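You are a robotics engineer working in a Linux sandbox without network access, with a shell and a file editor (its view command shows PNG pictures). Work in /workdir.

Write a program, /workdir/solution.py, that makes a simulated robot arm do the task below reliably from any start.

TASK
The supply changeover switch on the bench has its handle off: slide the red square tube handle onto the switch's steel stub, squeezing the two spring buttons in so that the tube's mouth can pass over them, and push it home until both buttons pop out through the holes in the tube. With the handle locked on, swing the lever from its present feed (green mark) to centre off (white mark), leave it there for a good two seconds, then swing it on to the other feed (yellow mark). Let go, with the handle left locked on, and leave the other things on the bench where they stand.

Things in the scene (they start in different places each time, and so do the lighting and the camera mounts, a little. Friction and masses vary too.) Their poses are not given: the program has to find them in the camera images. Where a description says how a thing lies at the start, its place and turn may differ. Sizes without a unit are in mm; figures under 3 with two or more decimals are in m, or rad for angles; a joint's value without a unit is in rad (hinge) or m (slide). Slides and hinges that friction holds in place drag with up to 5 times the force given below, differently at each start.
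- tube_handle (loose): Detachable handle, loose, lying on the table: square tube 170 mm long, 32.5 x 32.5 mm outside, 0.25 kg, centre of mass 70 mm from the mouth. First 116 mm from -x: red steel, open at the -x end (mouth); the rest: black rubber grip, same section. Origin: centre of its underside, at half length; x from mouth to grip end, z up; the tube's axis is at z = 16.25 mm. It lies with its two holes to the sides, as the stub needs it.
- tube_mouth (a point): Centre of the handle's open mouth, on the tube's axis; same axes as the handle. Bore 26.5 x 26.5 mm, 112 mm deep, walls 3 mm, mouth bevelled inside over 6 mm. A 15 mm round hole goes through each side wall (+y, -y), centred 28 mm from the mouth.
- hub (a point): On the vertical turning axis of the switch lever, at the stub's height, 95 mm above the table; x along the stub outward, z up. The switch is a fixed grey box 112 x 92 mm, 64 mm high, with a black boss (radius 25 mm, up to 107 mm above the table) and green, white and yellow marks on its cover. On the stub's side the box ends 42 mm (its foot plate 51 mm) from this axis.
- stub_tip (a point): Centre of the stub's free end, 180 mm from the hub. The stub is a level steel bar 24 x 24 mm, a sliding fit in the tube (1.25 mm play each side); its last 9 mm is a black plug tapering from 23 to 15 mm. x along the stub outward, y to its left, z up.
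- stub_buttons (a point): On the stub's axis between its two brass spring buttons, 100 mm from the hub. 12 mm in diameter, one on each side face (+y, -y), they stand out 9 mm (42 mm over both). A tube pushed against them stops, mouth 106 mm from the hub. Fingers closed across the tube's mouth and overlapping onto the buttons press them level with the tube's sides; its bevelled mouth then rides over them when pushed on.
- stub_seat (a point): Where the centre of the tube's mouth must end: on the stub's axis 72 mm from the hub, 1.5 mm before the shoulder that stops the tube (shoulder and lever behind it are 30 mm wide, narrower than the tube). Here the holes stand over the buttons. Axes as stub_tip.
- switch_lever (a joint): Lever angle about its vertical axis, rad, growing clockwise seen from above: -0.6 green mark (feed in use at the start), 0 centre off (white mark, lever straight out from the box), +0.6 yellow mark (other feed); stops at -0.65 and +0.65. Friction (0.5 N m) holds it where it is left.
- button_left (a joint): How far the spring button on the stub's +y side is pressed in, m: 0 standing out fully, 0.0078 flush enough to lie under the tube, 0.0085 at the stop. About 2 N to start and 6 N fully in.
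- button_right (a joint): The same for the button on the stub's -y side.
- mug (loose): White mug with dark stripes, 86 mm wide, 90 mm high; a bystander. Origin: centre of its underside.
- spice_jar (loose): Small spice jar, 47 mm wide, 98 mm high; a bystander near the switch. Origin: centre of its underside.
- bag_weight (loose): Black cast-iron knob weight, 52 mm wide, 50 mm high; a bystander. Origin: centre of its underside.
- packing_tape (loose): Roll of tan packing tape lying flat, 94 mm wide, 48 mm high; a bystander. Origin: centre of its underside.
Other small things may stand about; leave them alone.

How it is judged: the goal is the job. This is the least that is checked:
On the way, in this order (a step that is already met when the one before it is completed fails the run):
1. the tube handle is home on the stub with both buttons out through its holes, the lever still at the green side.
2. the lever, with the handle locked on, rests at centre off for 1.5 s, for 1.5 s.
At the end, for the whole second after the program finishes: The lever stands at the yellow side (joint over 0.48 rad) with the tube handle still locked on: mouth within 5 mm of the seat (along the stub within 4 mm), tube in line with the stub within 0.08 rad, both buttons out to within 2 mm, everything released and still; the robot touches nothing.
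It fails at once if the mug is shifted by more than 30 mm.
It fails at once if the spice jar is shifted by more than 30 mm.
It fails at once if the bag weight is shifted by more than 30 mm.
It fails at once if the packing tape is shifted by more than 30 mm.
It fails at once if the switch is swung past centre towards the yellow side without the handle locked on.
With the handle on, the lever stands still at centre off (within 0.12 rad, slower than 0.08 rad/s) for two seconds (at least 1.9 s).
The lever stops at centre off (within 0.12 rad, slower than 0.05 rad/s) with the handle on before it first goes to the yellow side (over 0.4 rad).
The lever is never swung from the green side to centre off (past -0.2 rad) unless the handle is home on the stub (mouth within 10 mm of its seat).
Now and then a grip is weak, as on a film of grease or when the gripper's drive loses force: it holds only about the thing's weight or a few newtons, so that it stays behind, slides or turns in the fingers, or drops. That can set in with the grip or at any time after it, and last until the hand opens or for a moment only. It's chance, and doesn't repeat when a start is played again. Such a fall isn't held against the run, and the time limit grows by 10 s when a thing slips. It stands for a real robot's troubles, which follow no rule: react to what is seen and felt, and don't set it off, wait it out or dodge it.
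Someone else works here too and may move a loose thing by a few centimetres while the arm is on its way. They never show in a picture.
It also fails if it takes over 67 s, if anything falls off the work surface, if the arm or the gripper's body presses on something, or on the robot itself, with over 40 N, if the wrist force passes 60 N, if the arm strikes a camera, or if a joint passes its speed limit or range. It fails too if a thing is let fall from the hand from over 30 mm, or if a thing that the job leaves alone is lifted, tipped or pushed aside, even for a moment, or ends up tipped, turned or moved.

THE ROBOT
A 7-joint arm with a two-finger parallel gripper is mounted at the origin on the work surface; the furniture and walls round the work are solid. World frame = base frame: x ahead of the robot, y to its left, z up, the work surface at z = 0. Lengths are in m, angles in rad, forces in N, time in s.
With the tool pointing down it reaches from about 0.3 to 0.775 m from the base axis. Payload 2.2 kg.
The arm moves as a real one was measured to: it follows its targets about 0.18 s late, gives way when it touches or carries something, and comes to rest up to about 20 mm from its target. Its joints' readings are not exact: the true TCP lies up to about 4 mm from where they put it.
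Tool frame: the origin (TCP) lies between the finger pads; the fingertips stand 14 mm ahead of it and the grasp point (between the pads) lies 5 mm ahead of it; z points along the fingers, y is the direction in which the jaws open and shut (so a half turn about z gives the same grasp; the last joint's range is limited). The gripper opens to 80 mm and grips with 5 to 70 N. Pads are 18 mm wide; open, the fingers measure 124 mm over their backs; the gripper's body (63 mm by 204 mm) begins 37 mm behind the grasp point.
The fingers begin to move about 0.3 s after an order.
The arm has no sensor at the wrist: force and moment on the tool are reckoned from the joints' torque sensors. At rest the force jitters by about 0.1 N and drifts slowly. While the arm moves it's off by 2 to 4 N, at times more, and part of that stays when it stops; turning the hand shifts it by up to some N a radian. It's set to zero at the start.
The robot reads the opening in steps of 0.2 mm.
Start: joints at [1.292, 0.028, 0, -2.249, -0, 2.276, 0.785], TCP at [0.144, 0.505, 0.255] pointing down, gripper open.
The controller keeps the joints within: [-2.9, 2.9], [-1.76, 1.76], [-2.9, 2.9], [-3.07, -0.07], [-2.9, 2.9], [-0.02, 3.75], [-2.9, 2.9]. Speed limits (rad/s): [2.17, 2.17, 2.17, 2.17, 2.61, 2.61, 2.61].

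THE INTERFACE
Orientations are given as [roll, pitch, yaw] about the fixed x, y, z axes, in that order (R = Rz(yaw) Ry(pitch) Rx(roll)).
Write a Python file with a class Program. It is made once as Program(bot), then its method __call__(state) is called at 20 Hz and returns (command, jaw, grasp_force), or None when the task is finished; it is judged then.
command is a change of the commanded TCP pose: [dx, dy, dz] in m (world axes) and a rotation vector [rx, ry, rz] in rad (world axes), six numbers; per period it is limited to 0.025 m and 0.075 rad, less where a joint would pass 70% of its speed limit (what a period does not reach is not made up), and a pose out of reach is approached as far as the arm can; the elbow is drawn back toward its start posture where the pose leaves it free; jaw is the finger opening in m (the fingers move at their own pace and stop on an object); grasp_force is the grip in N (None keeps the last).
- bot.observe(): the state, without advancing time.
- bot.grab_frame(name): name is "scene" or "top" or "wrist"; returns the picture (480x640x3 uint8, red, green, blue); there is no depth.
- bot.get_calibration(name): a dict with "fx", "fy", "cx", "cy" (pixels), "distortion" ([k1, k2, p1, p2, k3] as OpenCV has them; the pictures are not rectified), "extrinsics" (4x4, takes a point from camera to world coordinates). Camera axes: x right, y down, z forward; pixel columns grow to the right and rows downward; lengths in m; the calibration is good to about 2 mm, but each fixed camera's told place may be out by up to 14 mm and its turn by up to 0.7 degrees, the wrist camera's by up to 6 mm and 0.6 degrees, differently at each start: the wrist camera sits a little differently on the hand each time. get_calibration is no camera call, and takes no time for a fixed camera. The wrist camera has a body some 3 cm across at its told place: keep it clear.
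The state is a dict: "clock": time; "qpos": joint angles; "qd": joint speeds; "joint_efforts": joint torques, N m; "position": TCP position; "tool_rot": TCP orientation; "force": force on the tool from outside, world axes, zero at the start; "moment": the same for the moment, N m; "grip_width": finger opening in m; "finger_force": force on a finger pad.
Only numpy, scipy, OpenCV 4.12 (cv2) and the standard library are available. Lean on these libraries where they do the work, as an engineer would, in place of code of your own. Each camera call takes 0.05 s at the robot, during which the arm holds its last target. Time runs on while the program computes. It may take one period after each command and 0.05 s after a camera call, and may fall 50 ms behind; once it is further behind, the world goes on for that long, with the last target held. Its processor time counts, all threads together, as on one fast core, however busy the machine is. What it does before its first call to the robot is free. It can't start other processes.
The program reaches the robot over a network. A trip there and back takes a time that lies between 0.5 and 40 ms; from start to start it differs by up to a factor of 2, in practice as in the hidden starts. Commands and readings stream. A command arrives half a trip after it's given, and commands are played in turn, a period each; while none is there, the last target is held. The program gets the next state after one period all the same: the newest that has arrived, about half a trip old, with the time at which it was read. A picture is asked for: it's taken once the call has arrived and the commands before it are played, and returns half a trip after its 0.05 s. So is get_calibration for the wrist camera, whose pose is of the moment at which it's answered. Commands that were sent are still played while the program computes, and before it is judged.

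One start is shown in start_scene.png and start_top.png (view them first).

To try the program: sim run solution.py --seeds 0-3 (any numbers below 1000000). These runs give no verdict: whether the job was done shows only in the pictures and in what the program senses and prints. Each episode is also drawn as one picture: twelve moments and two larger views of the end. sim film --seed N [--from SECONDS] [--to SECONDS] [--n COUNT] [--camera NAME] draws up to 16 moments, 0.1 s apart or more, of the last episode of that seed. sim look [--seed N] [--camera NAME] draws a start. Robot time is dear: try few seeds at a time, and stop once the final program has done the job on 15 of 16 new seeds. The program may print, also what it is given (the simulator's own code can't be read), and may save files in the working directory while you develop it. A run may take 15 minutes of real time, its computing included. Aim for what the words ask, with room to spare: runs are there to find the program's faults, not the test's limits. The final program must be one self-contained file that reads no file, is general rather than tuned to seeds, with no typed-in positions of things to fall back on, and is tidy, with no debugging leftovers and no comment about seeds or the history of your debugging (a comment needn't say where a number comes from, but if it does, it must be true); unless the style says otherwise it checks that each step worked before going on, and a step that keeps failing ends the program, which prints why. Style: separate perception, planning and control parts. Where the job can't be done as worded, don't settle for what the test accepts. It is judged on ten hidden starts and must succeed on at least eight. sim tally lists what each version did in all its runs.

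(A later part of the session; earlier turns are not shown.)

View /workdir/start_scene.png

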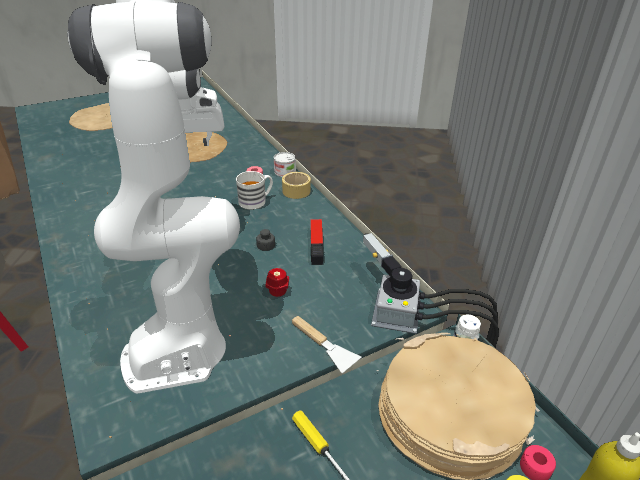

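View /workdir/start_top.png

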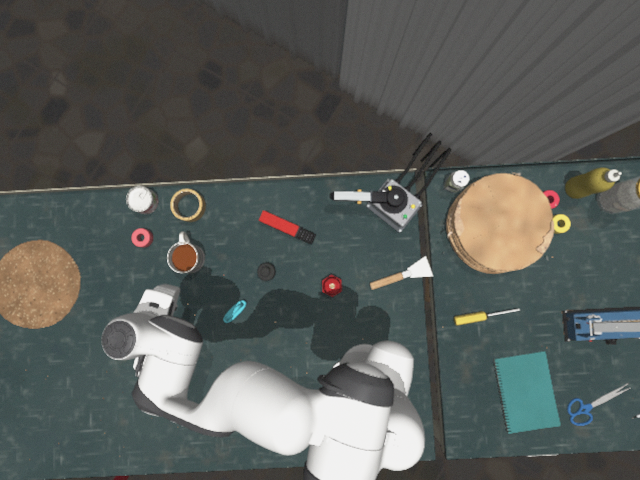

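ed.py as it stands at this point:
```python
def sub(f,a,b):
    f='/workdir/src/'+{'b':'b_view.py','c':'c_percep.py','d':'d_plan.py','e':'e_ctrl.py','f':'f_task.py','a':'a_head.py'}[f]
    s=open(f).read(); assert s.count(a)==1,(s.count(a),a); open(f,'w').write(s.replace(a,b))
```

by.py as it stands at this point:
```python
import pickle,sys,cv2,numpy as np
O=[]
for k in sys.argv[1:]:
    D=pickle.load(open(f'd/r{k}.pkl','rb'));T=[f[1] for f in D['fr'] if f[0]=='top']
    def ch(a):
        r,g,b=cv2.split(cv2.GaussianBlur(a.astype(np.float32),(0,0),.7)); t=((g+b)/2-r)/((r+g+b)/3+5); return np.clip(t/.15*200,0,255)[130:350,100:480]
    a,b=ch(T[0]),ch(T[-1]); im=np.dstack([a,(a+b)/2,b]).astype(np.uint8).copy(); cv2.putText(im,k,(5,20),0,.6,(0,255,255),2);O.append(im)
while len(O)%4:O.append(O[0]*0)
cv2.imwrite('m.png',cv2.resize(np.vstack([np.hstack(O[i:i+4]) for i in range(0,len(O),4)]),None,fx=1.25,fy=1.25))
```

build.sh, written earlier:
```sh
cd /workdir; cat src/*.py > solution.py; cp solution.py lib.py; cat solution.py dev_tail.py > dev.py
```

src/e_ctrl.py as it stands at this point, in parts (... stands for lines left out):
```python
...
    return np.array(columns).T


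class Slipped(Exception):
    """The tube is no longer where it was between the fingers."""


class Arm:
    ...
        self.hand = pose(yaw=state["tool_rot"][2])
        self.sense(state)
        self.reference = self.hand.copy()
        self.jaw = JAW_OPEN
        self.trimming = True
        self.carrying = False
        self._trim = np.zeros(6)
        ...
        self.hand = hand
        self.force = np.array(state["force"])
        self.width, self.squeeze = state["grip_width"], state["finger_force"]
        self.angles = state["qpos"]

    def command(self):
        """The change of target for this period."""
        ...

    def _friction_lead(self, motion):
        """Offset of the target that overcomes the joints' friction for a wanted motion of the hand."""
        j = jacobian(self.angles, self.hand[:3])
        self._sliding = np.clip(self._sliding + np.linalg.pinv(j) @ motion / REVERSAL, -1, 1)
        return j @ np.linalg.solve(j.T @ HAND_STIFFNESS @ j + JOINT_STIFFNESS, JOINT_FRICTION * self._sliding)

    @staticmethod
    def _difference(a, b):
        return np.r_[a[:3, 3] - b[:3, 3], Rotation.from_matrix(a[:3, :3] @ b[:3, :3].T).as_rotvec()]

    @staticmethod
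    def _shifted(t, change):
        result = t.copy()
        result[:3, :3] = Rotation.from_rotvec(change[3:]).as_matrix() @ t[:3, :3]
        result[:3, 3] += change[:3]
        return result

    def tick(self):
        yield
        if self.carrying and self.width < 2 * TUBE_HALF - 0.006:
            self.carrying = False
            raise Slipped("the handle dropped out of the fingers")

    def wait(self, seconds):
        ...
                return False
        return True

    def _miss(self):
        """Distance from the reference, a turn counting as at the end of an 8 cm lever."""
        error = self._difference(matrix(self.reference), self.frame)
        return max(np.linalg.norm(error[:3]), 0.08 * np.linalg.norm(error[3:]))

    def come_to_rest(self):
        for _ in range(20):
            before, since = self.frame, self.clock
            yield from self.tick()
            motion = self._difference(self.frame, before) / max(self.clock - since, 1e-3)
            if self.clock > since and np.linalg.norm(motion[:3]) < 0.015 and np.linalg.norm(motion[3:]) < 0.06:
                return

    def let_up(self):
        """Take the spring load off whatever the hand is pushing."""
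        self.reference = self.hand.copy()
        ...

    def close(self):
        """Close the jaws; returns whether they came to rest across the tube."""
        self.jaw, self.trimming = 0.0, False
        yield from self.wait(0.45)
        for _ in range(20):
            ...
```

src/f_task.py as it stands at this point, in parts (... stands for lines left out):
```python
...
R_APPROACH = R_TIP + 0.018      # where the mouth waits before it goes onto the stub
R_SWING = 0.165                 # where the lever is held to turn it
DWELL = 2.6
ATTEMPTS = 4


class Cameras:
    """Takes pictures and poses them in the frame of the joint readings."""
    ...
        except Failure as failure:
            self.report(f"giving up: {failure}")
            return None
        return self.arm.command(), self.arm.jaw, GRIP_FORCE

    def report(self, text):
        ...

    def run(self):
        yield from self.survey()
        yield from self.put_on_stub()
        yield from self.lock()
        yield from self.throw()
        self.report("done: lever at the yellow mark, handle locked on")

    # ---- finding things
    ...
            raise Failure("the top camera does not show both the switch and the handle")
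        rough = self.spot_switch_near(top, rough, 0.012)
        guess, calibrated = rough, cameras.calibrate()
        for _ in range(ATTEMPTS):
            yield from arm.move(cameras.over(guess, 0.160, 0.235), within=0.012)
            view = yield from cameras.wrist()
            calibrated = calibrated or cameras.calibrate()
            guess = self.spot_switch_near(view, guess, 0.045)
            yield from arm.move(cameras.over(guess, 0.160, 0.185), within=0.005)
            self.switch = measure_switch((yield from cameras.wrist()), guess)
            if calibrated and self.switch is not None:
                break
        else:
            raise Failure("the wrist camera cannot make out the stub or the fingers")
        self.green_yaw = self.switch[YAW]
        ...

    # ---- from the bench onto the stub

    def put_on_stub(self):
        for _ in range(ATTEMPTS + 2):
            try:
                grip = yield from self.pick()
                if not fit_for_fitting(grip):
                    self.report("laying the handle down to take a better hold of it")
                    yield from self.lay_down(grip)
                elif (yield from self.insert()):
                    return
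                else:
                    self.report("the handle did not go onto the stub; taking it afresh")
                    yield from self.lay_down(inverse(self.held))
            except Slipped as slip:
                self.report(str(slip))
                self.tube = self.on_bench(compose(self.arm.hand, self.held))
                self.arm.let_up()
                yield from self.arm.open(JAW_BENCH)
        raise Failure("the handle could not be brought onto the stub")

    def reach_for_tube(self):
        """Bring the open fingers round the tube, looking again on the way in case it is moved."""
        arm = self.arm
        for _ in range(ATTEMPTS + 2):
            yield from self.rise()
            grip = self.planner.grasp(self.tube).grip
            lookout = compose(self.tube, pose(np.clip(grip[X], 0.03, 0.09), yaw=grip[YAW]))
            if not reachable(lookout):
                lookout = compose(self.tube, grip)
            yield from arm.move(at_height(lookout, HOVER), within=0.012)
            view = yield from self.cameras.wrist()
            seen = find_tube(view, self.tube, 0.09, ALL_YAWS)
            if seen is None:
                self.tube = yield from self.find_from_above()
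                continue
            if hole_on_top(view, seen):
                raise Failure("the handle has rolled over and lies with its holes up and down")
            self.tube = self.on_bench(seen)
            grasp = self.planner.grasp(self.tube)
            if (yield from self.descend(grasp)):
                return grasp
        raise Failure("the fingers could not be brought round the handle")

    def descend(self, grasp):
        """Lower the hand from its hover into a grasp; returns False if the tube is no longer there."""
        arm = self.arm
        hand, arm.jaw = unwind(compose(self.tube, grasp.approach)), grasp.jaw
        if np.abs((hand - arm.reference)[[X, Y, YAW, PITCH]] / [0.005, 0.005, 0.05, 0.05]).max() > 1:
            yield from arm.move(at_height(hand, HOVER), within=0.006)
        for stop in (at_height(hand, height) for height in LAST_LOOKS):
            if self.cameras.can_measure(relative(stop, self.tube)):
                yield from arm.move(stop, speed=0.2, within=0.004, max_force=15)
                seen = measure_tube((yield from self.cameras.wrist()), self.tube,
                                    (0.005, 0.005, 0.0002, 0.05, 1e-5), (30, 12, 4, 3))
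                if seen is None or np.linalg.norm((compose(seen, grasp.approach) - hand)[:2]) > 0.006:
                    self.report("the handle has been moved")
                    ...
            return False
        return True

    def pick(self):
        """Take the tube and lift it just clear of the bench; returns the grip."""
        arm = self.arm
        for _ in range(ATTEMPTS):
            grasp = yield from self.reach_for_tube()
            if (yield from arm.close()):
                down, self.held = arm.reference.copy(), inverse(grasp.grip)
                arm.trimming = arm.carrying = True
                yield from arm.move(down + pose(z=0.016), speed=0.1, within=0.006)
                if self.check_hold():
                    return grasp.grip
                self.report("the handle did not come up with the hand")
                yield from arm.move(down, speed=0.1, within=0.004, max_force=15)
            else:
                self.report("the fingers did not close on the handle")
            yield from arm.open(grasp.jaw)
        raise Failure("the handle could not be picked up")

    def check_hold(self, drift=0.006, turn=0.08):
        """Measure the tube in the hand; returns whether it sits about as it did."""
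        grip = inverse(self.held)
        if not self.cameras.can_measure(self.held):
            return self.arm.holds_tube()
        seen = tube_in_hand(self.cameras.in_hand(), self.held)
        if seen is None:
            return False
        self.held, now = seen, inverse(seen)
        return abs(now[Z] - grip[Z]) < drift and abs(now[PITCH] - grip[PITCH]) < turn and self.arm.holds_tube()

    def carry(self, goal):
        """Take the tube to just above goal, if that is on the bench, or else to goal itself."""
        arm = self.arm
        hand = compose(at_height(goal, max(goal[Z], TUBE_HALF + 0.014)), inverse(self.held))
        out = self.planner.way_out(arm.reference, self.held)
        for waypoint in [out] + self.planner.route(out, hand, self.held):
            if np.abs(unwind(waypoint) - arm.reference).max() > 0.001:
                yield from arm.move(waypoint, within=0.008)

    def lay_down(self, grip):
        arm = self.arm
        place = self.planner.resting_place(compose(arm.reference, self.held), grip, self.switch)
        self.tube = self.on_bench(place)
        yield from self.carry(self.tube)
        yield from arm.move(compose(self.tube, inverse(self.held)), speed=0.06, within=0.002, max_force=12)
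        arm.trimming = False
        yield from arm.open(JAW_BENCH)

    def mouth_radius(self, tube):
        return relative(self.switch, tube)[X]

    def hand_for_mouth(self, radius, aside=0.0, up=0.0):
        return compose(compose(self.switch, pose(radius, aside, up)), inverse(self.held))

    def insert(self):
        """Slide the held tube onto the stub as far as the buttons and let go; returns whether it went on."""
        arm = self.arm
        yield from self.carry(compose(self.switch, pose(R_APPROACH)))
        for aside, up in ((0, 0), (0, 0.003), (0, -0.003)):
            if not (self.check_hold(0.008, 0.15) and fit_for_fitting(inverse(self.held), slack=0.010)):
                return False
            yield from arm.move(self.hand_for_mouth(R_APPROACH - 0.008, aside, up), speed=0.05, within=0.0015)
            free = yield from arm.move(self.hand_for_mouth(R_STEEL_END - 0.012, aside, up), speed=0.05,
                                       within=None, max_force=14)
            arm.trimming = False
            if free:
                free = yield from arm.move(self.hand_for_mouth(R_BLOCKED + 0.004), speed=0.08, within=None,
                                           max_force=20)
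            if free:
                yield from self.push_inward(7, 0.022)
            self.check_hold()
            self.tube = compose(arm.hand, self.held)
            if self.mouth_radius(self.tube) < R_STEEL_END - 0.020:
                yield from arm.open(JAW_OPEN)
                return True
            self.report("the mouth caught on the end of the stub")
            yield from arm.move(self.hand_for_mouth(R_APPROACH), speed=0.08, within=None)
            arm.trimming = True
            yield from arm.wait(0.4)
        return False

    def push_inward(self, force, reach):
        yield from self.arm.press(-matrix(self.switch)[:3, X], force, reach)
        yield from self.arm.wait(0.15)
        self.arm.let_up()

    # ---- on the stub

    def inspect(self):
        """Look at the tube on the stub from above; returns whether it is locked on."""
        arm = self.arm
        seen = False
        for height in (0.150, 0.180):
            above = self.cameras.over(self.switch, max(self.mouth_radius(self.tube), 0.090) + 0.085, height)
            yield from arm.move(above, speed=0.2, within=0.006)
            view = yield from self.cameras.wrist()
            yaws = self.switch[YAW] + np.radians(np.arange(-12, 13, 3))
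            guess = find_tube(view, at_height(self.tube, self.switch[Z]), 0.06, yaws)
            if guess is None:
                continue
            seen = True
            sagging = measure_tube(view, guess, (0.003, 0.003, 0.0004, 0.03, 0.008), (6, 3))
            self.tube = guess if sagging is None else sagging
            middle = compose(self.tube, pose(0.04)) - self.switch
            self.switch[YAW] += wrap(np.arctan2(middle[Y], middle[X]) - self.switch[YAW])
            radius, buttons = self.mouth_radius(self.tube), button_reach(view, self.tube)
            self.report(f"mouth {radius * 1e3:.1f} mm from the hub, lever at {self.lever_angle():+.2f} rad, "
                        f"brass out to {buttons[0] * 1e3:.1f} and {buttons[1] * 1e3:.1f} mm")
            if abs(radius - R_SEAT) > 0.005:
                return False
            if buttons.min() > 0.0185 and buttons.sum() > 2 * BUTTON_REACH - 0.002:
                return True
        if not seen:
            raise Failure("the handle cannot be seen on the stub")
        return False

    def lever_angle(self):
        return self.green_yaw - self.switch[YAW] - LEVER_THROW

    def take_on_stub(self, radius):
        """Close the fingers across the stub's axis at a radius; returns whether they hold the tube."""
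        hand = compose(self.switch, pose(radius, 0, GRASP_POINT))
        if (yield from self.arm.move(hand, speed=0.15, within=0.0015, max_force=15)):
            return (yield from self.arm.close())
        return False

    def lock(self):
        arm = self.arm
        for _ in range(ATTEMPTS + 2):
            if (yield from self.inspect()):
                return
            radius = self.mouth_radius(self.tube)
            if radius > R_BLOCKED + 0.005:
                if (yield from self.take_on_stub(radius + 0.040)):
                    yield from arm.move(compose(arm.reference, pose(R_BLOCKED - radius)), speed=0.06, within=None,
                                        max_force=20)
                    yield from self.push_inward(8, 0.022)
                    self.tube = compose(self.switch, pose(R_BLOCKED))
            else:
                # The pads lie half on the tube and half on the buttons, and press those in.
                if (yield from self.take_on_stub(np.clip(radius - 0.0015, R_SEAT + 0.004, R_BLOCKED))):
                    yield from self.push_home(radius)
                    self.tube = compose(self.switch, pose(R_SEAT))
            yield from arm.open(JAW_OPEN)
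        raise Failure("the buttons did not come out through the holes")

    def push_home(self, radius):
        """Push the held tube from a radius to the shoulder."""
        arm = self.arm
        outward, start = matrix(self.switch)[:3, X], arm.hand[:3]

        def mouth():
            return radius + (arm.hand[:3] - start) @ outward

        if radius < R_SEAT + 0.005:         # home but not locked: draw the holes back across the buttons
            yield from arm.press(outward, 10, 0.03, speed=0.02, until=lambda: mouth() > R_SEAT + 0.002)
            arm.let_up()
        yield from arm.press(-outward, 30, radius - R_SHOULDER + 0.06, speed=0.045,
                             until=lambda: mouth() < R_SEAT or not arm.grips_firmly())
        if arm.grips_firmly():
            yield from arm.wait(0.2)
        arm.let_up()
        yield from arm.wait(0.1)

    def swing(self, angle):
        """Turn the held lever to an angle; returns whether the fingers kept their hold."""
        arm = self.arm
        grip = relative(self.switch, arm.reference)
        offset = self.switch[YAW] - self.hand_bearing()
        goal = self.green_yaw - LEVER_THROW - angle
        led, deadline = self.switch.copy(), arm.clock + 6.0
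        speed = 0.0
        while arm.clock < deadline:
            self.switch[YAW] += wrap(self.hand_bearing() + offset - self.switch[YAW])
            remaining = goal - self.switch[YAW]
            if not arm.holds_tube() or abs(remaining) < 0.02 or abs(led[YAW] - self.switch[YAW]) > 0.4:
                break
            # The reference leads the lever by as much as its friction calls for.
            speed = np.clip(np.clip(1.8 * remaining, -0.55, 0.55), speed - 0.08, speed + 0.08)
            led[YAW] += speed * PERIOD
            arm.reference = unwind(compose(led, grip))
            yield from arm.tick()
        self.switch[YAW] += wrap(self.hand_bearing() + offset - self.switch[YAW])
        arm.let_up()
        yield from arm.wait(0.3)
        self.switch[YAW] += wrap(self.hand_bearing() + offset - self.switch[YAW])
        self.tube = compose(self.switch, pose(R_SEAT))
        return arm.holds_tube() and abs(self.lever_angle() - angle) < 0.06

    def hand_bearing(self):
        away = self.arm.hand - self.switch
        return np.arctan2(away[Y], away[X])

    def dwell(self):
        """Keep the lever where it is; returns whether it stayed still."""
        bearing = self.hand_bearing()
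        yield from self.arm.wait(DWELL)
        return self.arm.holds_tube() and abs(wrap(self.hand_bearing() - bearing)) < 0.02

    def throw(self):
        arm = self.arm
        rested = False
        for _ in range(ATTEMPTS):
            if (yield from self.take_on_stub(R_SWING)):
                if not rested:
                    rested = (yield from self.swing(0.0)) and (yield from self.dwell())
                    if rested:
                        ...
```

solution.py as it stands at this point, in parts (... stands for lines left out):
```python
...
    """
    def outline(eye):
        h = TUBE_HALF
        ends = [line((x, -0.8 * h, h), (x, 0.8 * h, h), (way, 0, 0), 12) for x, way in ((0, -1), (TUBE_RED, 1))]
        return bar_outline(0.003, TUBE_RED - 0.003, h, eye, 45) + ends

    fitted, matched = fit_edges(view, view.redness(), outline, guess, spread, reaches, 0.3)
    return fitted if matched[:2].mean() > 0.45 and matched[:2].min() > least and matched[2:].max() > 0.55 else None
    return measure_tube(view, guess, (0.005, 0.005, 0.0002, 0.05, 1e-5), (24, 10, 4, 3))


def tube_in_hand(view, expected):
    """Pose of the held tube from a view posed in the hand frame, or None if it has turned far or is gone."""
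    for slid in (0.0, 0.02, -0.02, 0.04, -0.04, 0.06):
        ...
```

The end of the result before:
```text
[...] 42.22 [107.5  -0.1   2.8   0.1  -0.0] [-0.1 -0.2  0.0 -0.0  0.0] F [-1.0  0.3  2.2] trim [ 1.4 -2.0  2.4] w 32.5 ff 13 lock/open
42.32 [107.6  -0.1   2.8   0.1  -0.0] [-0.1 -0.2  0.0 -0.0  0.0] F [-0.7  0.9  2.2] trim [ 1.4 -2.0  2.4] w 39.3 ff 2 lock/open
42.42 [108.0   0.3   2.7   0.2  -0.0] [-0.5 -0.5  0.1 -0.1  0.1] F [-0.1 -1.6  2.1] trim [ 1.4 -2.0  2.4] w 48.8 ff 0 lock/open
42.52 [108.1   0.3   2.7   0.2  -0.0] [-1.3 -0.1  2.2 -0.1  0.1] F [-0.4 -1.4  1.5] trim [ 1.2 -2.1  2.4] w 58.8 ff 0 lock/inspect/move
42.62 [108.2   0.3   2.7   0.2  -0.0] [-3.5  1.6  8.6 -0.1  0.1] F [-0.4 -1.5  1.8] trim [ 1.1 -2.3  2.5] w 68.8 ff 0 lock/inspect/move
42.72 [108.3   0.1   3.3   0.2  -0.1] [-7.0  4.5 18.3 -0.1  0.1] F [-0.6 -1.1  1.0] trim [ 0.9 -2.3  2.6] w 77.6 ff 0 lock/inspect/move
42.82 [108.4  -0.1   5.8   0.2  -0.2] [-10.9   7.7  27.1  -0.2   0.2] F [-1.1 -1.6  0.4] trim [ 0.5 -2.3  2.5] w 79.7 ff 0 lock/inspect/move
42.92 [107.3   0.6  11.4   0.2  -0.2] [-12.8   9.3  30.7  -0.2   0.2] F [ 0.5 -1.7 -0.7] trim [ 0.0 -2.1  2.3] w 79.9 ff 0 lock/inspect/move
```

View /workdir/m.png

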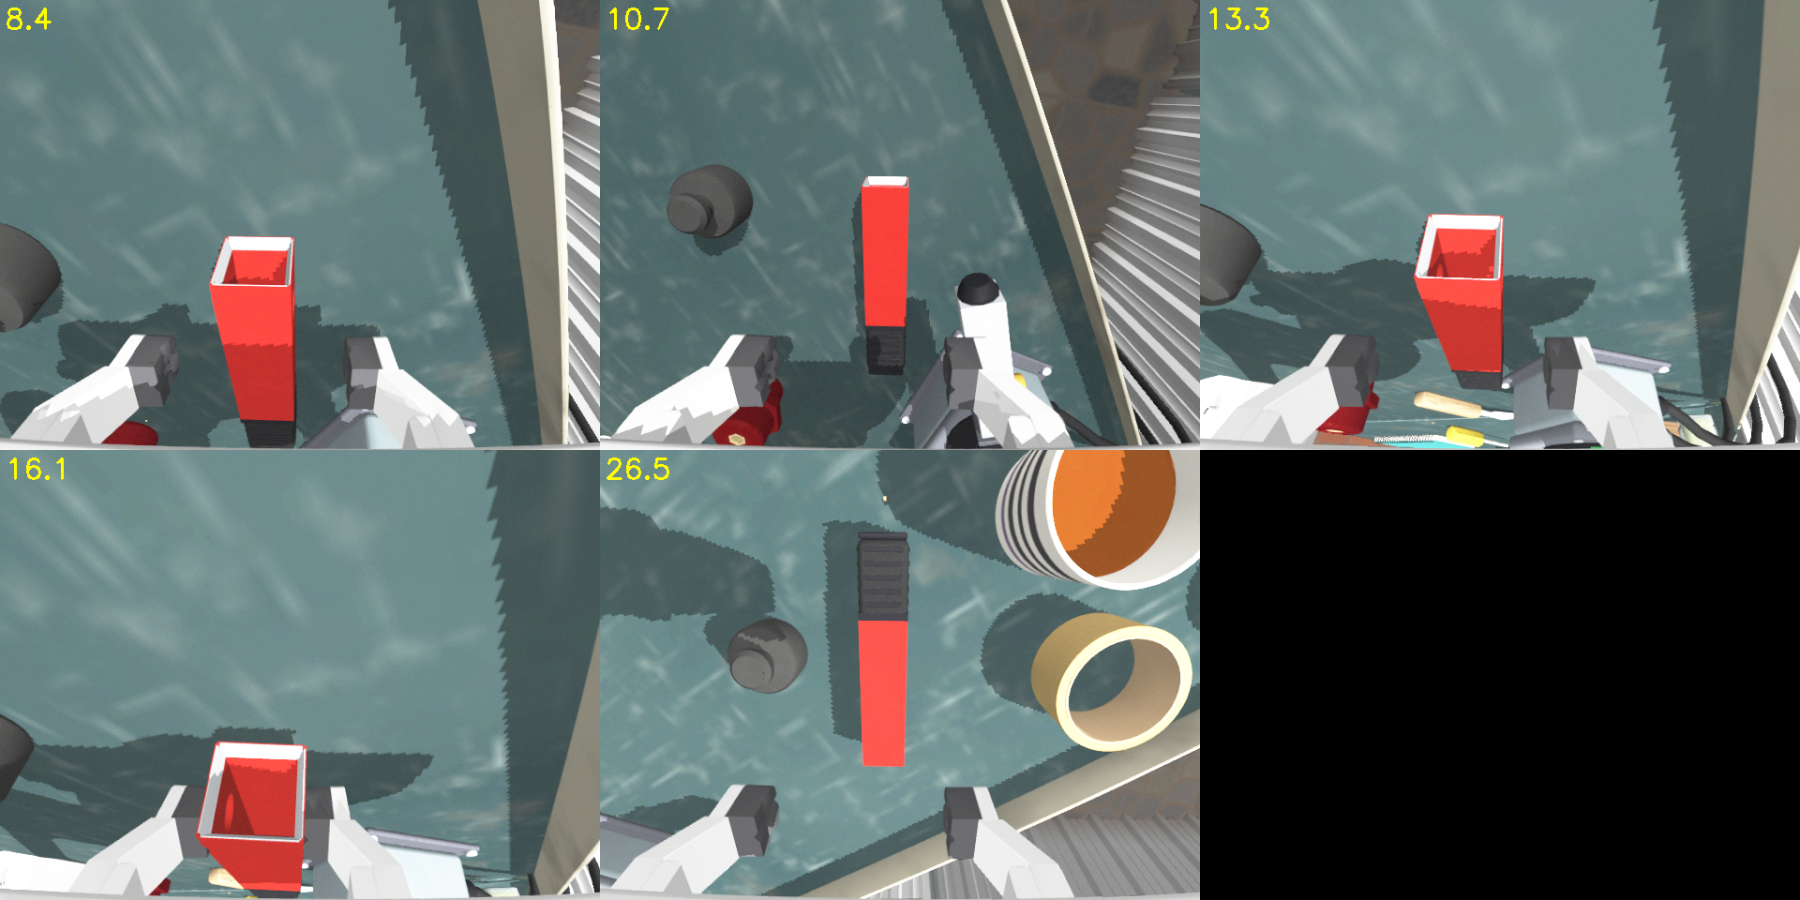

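```bash
cd /workdir; python3 - <<'E'
from ed import sub
sub('c','''        ends = [line((x, -0.8 * h, h), (x, 0.8 * h, h), (way, 0, 0), 12) for x, way in ((0, -1), (TUBE_RED, 1))]
        return bar_outline(0.003, TUBE_RED - 0.003, h, eye, 45) + ends
''','''        # Seen from the front, the red bore makes a second edge at the mouth, so that end counts for less.
        mouth = line((0, -0.8 * h, h), (0, 0.8 * h, h), (-1, 0, 0), 12 if eye[X] > 0 else 4)
        rubber = line((TUBE_RED, -0.8 * h, h), (TUBE_RED, 0.8 * h, h), (1, 0, 0), 12)
        return bar_outline(0.003, TUBE_RED - 0.003, h, eye, 45) + [mouth, rubber]
''')
sub('e','''        self.angles = state["qpos"]
''','''        self._jacobian = jacobian(state["qpos"], hand[:3])
        self.speed = self._size(self._jacobian @ state["qd"])
''')
sub('e','j = jacobian(self.angles, self.hand[:3])','j = self._jacobian')
sub('e','''        self.jaw = JAW_OPEN
''','''        self.jaw, self.grip_force = JAW_OPEN, GRIP_FORCE
''')
sub('e','self.jaw, self.trimming = 0.0, False','self.jaw, self.grip_force, self.trimming = 0.0, GRIP_FORCE, False')
s=open('/workdir/src/e_ctrl.py').read()
a=s.index('    def _miss(self)');b=s.index('    def let_up')
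s=s[:a]+'''    def _miss(self):
        """Distance from the reference, with an allowance for the hand's coasting on."""
        return self._size(self._difference(matrix(self.reference), self.frame)) + 0.06 * self.speed

    def come_to_rest(self):
        deadline = self.clock + 1.0
        while self.speed > 0.015 and self.clock < deadline:
            yield from self.tick()

'''+s[b:]
s=s.replace('''    @staticmethod
    def _shifted''','''    @staticmethod
    def _size(motion):
        """Size of a motion, a turn counting as at the end of an 8 cm lever."""
        return max(np.linalg.norm(motion[:3]), 0.08 * np.linalg.norm(motion[3:]))

    @staticmethod
    def _shifted''')
s=s.replace('''class Slipped(Exception):
    """The tube is no longer where it was between the fingers."""
''','''class Dropped(Exception):
    """The fingers have closed on nothing while carrying the tube."""
''').replace('raise Slipped("the handle dropped out of the fingers")','raise Dropped')
open('/workdir/src/e_ctrl.py','w').write(s)

sub('f','self.arm.jaw, GRIP_FORCE','self.arm.jaw, self.arm.grip_force')
sub('f','''        yield from self.put_on_stub()
        yield from self.lock()
        yield from self.throw()
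''','''        for _ in range(ATTEMPTS):
            yield from self.put_on_stub()
            if (yield from self.lock()):
                break
            self.report("the handle has come off the stub")
            self.tube = self.on_bench(self.tube)
        else:
            raise Failure("the handle does not stay on the stub")
        yield from self.throw()
''')
s=open('/workdir/src/f_task.py').read()
a=s.index('    def put_on_stub');b=s.index('    def descend')
s=s[:a]+'''    def put_on_stub(self):
        arm = self.arm
        for _ in range(ATTEMPTS + 2):
            try:
                yield from self.pick()
                if not fit_for_fitting(inverse(self.held), slack=0.006):
                    self.report("laying the handle down to take a better hold of it")
                elif (yield from self.insert()):
                    return
                else:
                    self.report("the handle did not go onto the stub; laying it down to take it afresh")
                yield from self.lay_down()
            except Dropped:
                self.report("the handle slipped out of the fingers")
                self.tube = compose(arm.hand, self.held)
                arm.let_up()
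                yield from arm.open(JAW_BENCH)
                mouth = relative(self.switch, self.tube)
                if mouth[X] < R_TIP and np.hypot(mouth[Y], mouth[Z]) < 0.015:
                    return
                self.tube = self.on_bench(self.tube)
        raise Failure("the handle could not be brought onto the stub")

    def lookout(self):
        """Hand pose from which to look at the tube, on the way to the likely grasp."""
        try:
            grip = self.planner.grasp(self.tube).approach
        except Failure:                     # the tube's place is only a guess so far
            grip = pose(TUBE_BALANCE)
        hand = compose(self.tube, pose(np.clip(grip[X], *FITTING_GRIPS), yaw=grip[YAW]))
        if abs(wrist_angle(hand)) > WRIST_RANGE + 0.1:
            hand[YAW] += np.pi
        return at_height(hand, HOVER)

    def reach_for_tube(self):
        """Bring the open fingers round the tube, looking again on the way in case it is moved."""
        for _ in range(ATTEMPTS + 2):
            yield from self.rise()
            yield from self.arm.move(self.lookout(), within=0.012)
            view = yield from self.cameras.wrist()
            seen = find_tube(view, self.tube, 0.09, ALL_YAWS)
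            if seen is None:
                self.tube = yield from self.find_from_above()
                continue
            if hole_on_top(view, seen):
                raise Failure("the handle has rolled over and lies with its holes up and down")
            self.tube = self.on_bench(seen)
            grasp = self.planner.grasp(self.tube)
            if (yield from self.descend(grasp)):
                return grasp
        raise Failure("the fingers could not be brought round the handle")

'''+s[b:]
a=s.index('    def pick(');b=s.index('    # ---- on the stub')
s=s[:a]+'''    def pick(self):
        """Take the tube and lift it just clear of the bench."""
        arm = self.arm
        for _ in range(ATTEMPTS):
            grasp = yield from self.reach_for_tube()
            if (yield from arm.close()):
                self.held = inverse(grasp.grip)
                arm.trimming = arm.carrying = True
                yield from arm.move(arm.reference + pose(z=0.016), speed=0.1, within=0.008)
                if self.check_hold(slide=np.inf) and arm.grips_firmly():
                    return
            self.report("the fingers have no good hold of the handle")
            yield from arm.open(grasp.jaw)
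        raise Failure("the handle could not be picked up")

    def check_hold(self, slide=0.006, sink=0.006, turn=0.12):
        """Measure the tube in the hand; returns whether it sits about as it did."""
        if not self.cameras.can_measure(self.held):
            return self.arm.holds_tube()
        seen = tube_in_hand(self.cameras.in_hand(), self.held)
        if seen is None:
            return False
        change = np.abs(inverse(seen) - inverse(self.held))
        self.held = seen
        return change[X] < slide and change[Z] < sink and change[PITCH] < turn and self.arm.holds_tube()

    def carry(self, goal):
        """Take the tube to a pose."""
        arm = self.arm
        out = self.planner.way_out(arm.reference, self.held)
        for waypoint in [out] + self.planner.route(out, compose(goal, inverse(self.held)), self.held):
            if np.abs(unwind(waypoint) - arm.reference).max() > 0.001:
                yield from arm.move(waypoint, within=0.010)

    def lay_down(self):
        arm, grip = self.arm, inverse(self.held)
        self.tube = self.on_bench(self.planner.resting_place(compose(arm.reference, self.held), grip, self.switch))
        yield from self.carry(self.tube + pose(z=0.014))
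        down = compose(self.tube, grip)
        yield from arm.move(down, speed=0.06, within=0.003, max_force=12)
        if arm.hand[Z] > down[Z] + 0.010:       # it has turned in the fingers: let the bench turn it back
            arm.grip_force = 8.0
            yield from arm.move(down, speed=0.06, within=0.003, max_force=20)
        yield from arm.open(JAW_BENCH)

    def mouth_radius(self, tube):
        return relative(self.switch, tube)[X]

    def move_mouth(self, radius, up=0.0, **manner):
        """Bring the held tube in line with the stub, its mouth at a radius."""
        return self.arm.move(compose(compose(self.switch, pose(radius, 0, up)), inverse(self.held)), **manner)

    def insert(self):
        """Slide the held tube onto the stub as far as the buttons and let go; returns whether it went on."""
        arm = self.arm
        yield from self.carry(compose(self.switch, pose(R_APPROACH)))
        for up in (0.0, 0.003, -0.003):
            if not (self.check_hold(slide=np.inf, sink=0.008) and arm.grips_firmly()
                    and fit_for_fitting(inverse(self.held), slack=0.010)):
                return False
            yield from self.move_mouth(R_TIP + 0.010, up, speed=0.05, within=0.002)
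            free = yield from self.move_mouth(R_STEEL_END - 0.015, up, speed=0.05, within=None, max_force=14)
            arm.trimming = False
            if free and self.check_hold():
                yield from self.slide_to_buttons(R_STEEL_END - 0.015)
                self.check_hold()
            self.tube = compose(arm.hand, self.held)
            if self.mouth_radius(self.tube) < R_STEEL_END - 0.020:
                yield from arm.open(JAW_OPEN)
                return True
            self.report("the mouth caught on the end of the stub")
            yield from self.back_off()
        return False

    def slide_to_buttons(self, radius):
        """Push the held tube on from a radius until it stands against the buttons."""
        arm, inward = self.arm, -matrix(self.switch)[:3, X]
        goal = arm.reference + pose(*((radius - R_BLOCKED - 0.003) * inward))
        if (yield from arm.move(goal, speed=0.08, within=None, max_force=20)):
            yield from arm.press(inward, 7, 0.020)
            yield from arm.wait(0.15)
            arm.let_up()

    def back_off(self):
        """Draw the held tube clear of the stub, even if it slides in the fingers."""
        for _ in range(ATTEMPTS):
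            yield from self.move_mouth(R_APPROACH, speed=0.08, within=0.010)
            self.check_hold()
            if self.mouth_radius(compose(self.arm.hand, self.held)) > R_TIP + 0.004:
                self.arm.trimming = True
                return
        raise Failure("the handle is jammed on the end of the stub")

'''+s[b:]
a=s.index('    # ---- on the stub')
s=s[:a]+'''    # ---- on the stub

    def inspect(self):
        """Look at the stub from above: the tube is ABSENT from it, LOOSE on it or LOCKED."""
        verdict = ABSENT
        for height in (0.150, 0.180):
            above = self.cameras.over(self.switch, max(self.mouth_radius(self.tube), 0.090) + 0.085, height)
            yield from self.arm.move(above, speed=0.2, within=0.007)
            view = yield from self.cameras.wrist()
            yaws = self.switch[YAW] + np.radians(np.arange(-12, 13, 3))
            tube = find_tube_on_stub(view, at_height(self.tube, self.switch[Z]), yaws)
            if tube is None:
                continue
            self.tube, verdict = tube, LOOSE
            self.switch[YAW] = self.bearing(compose(tube, pose(0.040)))
            radius, buttons = self.mouth_radius(tube), button_reach(view, tube)
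            self.report(f"mouth {radius * 1e3:.1f} mm from the hub, lever at {self.lever_angle():+.2f} rad, "
                        f"brass out to {buttons[0] * 1e3:.1f} and {buttons[1] * 1e3:.1f} mm")
            if abs(radius - R_SEAT) > 0.005:
                break
            if buttons.min() > TUBE_HALF + 0.002 and buttons.sum() > 2 * BUTTON_REACH - 0.002:
                return LOCKED
        return verdict

    def bearing(self, point):
        """Yaw of the line from the hub to a point."""
        local = relative(self.switch, point)
        return self.switch[YAW] + np.arctan2(local[Y], local[X])

    def lever_angle(self):
        return self.green_yaw - self.switch[YAW] - LEVER_THROW

    def take_on_stub(self, radius):
        """Close the fingers across the stub's axis at a radius; returns whether they hold the tube."""
        hand = compose(self.switch, pose(radius, 0, GRASP_POINT))
        if (yield from self.arm.move(hand, speed=0.12, within=0.002, max_force=15)):
            return (yield from self.arm.close())
        return False

    def lock(self):
        """Get the tube over the buttons and home; returns False if it turns out not to be on the stub."""
        for _ in range(ATTEMPTS + 2):
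            verdict = yield from self.inspect()
            if verdict != LOOSE:
                return verdict == LOCKED
            radius = self.mouth_radius(self.tube)
            if radius > R_BLOCKED + 0.005:
                if (yield from self.take_on_stub(radius + 0.050)):
                    yield from self.slide_to_buttons(radius)
                    self.tube = compose(self.switch, pose(R_BLOCKED))
            # The pads go half on the tube and half on the buttons, and press those in.
            elif (yield from self.take_on_stub(np.clip(radius - 0.002, R_SEAT + 0.004, R_BLOCKED - 0.001))):
                yield from self.push_home(radius)
                self.tube = compose(self.switch, pose(R_SEAT))
            yield from self.arm.open(JAW_OPEN)
        raise Failure("the buttons did not come out through the holes")

    def push_home(self, radius):
        """Push the held tube from a radius to the shoulder."""
        arm = self.arm
        outward, start = matrix(self.switch)[:3, X], arm.hand[:3]

        def mouth():
            return radius + (arm.hand[:3] - start) @ outward

        if radius < R_SEAT + 0.005:         # home but not locked: draw the holes back across the buttons
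            yield from arm.press(outward, 10, 0.03, speed=0.02, until=lambda: mouth() > R_SEAT + 0.002)
            arm.let_up()
        yield from arm.press(-outward, 30, radius - R_SHOULDER + 0.06, speed=0.045,
                             until=lambda: mouth() < R_SEAT or not arm.grips_firmly())
        if arm.grips_firmly():
            yield from arm.wait(0.2)
        arm.let_up()
        yield from arm.wait(0.1)

    def swing(self, angle):
        """Turn the held lever to an angle; returns whether it got there with the fingers' hold kept."""
        arm = self.arm
        grip, offset = relative(self.switch, arm.reference), self.switch[YAW] - self.bearing(arm.hand)
        led, speed, deadline = self.switch.copy(), 0.0, arm.clock + 6.0
        while (arm.holds_tube() and abs(self.lever_angle() - angle) > 0.02 and arm.clock < deadline
               and abs(led[YAW] - self.switch[YAW]) < 0.5):
            # The reference runs ahead of the lever by as much as its friction calls for.
            wanted = np.clip(1.8 * (self.lever_angle() - angle), -0.55, 0.55)
            speed = np.clip(wanted, speed - 0.08, speed + 0.08)
            led[YAW] += speed * PERIOD
            arm.reference = unwind(compose(led, grip))
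            yield from arm.tick()
            self.switch[YAW] = self.bearing(arm.hand) + offset
        arm.let_up()
        yield from arm.wait(0.3)
        self.switch[YAW] = self.bearing(arm.hand) + offset
        self.tube = compose(self.switch, pose(R_SEAT))
        return arm.holds_tube() and abs(self.lever_angle() - angle) < 0.06

    def dwell(self):
        """Keep the lever where it is; returns whether it stayed still."""
        before = self.bearing(self.arm.hand)
        yield from self.arm.wait(DWELL)
        return self.arm.holds_tube() and abs(self.bearing(self.arm.hand) - before) < 0.03

    def throw(self):
        """Swing the lever to centre off, rest there, swing it on to yellow and let go."""
        rested = False
        for _ in range(ATTEMPTS):
            if (yield from self.take_on_stub(R_SWING)):
                if not rested:
                    rested = (yield from self.swing(0.0)) and (yield from self.dwell())
                    if rested:
                        self.report(f"rested at centre off ({self.lever_angle():+.2f} rad)")
                if rested:
                    yield from self.swing(LEVER_THROW)
            yield from self.arm.open(JAW_OPEN)
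            if (yield from self.inspect()) != LOCKED:
                raise Failure("the handle is no longer locked on")
            if rested and self.lever_angle() > LEVER_THROW - 0.06:
                return
        raise Failure("the lever could not be turned to its mark")
'''
s=s.replace("ATTEMPTS = 4\n","ATTEMPTS = 4\nABSENT, LOOSE, LOCKED = range(3)\n")
open('/workdir/src/f_task.py','w').write(s)
sub('c','def tube_in_hand(','''def find_tube_on_stub(view, near, yaws):
    """Pose of a tube at about the stub's height, where it may sag within its play."""
    middle = compose(near, pose(TUBE_RED / 2))
    guess = spot_tube(view, Grid.around(middle[X], middle[Y], 0.18, 0.18, 0.004), near[Z], yaws)
    if guess is None:
        return None
    found = measure_tube(view, guess, (0.005, 0.005, 0.0004, 0.05, 0.008), (24, 10, 4, 3), least=0.6)
    return found if found is not None and abs(found[Z] - near[Z]) < 0.010 else None


def tube_in_hand(''')
E
sh build.sh; rm d/r*; sim run dev.py --seeds 200-207 > o.txt; grep -v "drawn" o.txt;  python3 by.py $(awk '/key/{print $2}' o.txt)
```

View /workdir/m.png

```text
seed 200: ran (39.12 s, 1.09 s of it while the program computed)
  peaks (forces smoothed over 0.04 s; joint_speed as a share of its limit): {'wrist_N': 10.41, 'joint_speed': 0.34}
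  printed:
     20.2 s  mouth 107.2 mm from the hub, lever at -0.60 rad, brass out to 0.0 and 0.0 mm
     26.2 s  mouth 72.7 mm from the hub, lever at -0.61 rad, brass out to 20.5 and 21.8 mm
     33.6 s  rested at centre off (-0.00 rad)
     37.7 s  mouth 73.5 mm from the hub, lever at +0.59 rad, brass out to 20.5 and 21.8 mm
     37.7 s  done: lever at the yellow mark, handle locked on
    key 98162 mount [ 79.8 -16.7  79.5] bench_z -2.0 shift [9. 7. 0.]
seed 201: ran (37.98 s, 1.07 s of it while the program computed)
  peaks (forces smoothed over 0.04 s; joint_speed as a share of its limit): {'wrist_N': 12.57, 'joint_speed': 0.32}
  printed:
     19.0 s  mouth 106.9 mm from the hub, lever at -0.60 rad, brass out to 0.0 and 0.0 mm
     24.9 s  mouth 72.4 mm from the hub, lever at -0.61 rad, brass out to 21.0 and 21.5 mm
     32.6 s  rested at centre off (-0.00 rad)
     36.5 s  mouth 73.5 mm from the hub, lever at +0.58 rad, brass out to 20.3 and 22.0 mm
     36.5 s  done: lever at the yellow mark, handle locked on
    key 10531 mount [ 81.1 -16.8  80. ] bench_z -1.6 shift [  4. -12.   0.]
seed 202: ran (36.98 s, 1.19 s of it while the program computed)
  peaks (forces smoothed over 0.04 s; joint_speed as a share of its limit): {'wrist_N': 11.96, 'joint_speed': 0.35}
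  printed:
     18.1 s  mouth 107.2 mm from the hub, lever at -0.61 rad, brass out to 0.0 and 0.0 mm
     23.9 s  mouth 72.7 mm from the hub, lever at -0.62 rad, brass out to 20.3 and 21.8 mm
     31.4 s  rested at centre off (-0.00 rad)
     35.5 s  mouth 72.5 mm from the hub, lever at +0.59 rad, brass out to 20.0 and 22.0 mm
     35.5 s  done: lever at the yellow mark, handle locked on
    key 52281 mount [ 85.2 -18.1  79.3] bench_z -1.5 shift [-6.  1.  0.]
seed 203: ran (50.46 s, 1.32 s of it while the program computed)
  peaks (forces smoothed over 0.04 s; joint_speed as a share of its limit): {'wrist_N': 10.68, 'joint_speed': 0.6}; upsets: ['tube_handle was moved 23 mm at 6.7 s']
  printed:
     12.4 s  laying the handle down to take a better hold of it
     31.8 s  mouth 106.9 mm from the hub, lever at -0.60 rad, brass out to 0.0 and 0.0 mm
     37.4 s  mouth 72.4 mm from the hub, lever at -0.61 rad, brass out to 21.0 and 21.5 mm
     44.9 s  rested at centre off (-0.00 rad)
     49.0 s  mouth 74.0 mm from the hub, lever at +0.59 rad, brass out to 20.3 and 21.8 mm
     49.0 s  done: lever at the yellow mark, handle locked on
    key 28941 mount [ 82.9 -14.5  83.1] bench_z -1.2 shift [  5. -22.   0.]
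seed 204: ran (44.23 s, 1.3 s of it while the program computed)
  peaks (forces smoothed over 0.04 s; joint_speed as a share of its limit): {'wrist_N': 10.34, 'joint_speed': 0.32}
  printed:
     10.5 s  the fingers have no good hold of the handle
     25.4 s  mouth 106.7 mm from the hub, lever at -0.60 rad, brass out to 0.0 and 0.0 mm
     31.2 s  mouth 72.0 mm from the hub, lever at -0.61 rad, brass out to 21.5 and 20.8 mm
     38.7 s  rested at centre off (-0.00 rad)
     42.8 s  mouth 72.7 mm from the hub, lever at +0.58 rad, brass out to 20.3 and 22.0 mm
     42.8 s  done: lever at the yellow mark, handle locked on
    key 15781 mount [ 81.6 -16.8  79.3] bench_z -1.9 shift [-7.  6.  0.]
seed 205: ran (46.19 s, 1.15 s of it while the program computed)
  peaks (forces smoothed over 0.04 s; joint_speed as a share of its limit): {'wrist_N': 10.66, 'joint_speed': 0.6}; upsets: ['tube_handle was moved 21 mm at 6.5 s']
  printed:
     22.9 s  mouth 107.0 mm from the hub, lever at -0.60 rad, brass out to 0.0 and 0.0 mm
     27.2 s  mouth 107.6 mm from the hub, lever at -0.60 rad, brass out to 0.0 and 0.0 mm
     33.1 s  mouth 72.4 mm from the hub, lever at -0.60 rad, brass out to 20.8 and 21.5 mm
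     40.6 s  rested at centre off (-0.00 rad)
     44.7 s  mouth 73.9 mm from the hub, lever at +0.59 rad, brass out to 20.3 and 22.0 mm
     44.7 s  done: lever at the yellow mark, handle locked on
    key 55690 mount [ 75.6 -18.5  76.2] bench_z -1.7 shift [ 1. -6.  0.]
seed 206: ran (26.39 s, 1.76 s of it while the program computed)
  peaks (forces smoothed over 0.04 s; joint_speed as a share of its limit): {'wrist_N': 1.17, 'joint_speed': 0.35}; upsets: ['tube_handle was moved 22 mm at 6.8 s']
  printed:
     10.3 s  the handle has been moved
     13.5 s  the handle has been moved
     16.2 s  the handle has been moved
     19.2 s  the handle has been moved
     22.0 s  the handle has been moved
     25.0 s  the handle has been moved
     25.0 s  giving up: the fingers could not be brought round the handle
    key 87549 mount [ 78.8 -15.7  79.8] bench_z -1.5 shift [ 8. -2.  0.]
seed 207: ran (42.58 s, 1.12 s of it while the program computed)
  peaks (forces smoothed over 0.04 s; joint_speed as a share of its limit): {'wrist_N': 10.84, 'joint_speed': 0.45}; upsets: ['tube_handle was moved 16 mm at 2.1 s']
  printed:
     23.5 s  mouth 107.0 mm from the hub, lever at -0.60 rad, brass out to 0.0 and 0.0 mm
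     29.4 s  mouth 72.2 mm from the hub, lever at -0.61 rad, brass out to 21.0 and 21.3 mm
     37.0 s  rested at centre off (-0.00 rad)
     41.1 s  mouth 73.5 mm from the hub, lever at +0.58 rad, brass out to 20.3 and 22.0 mm
     41.1 s  done: lever at the yellow mark, handle locked on
    key 57061 mount [ 75.7 -18.8  78. ] bench_z -1.4 shift [13.  2.  0.]
8 run
```

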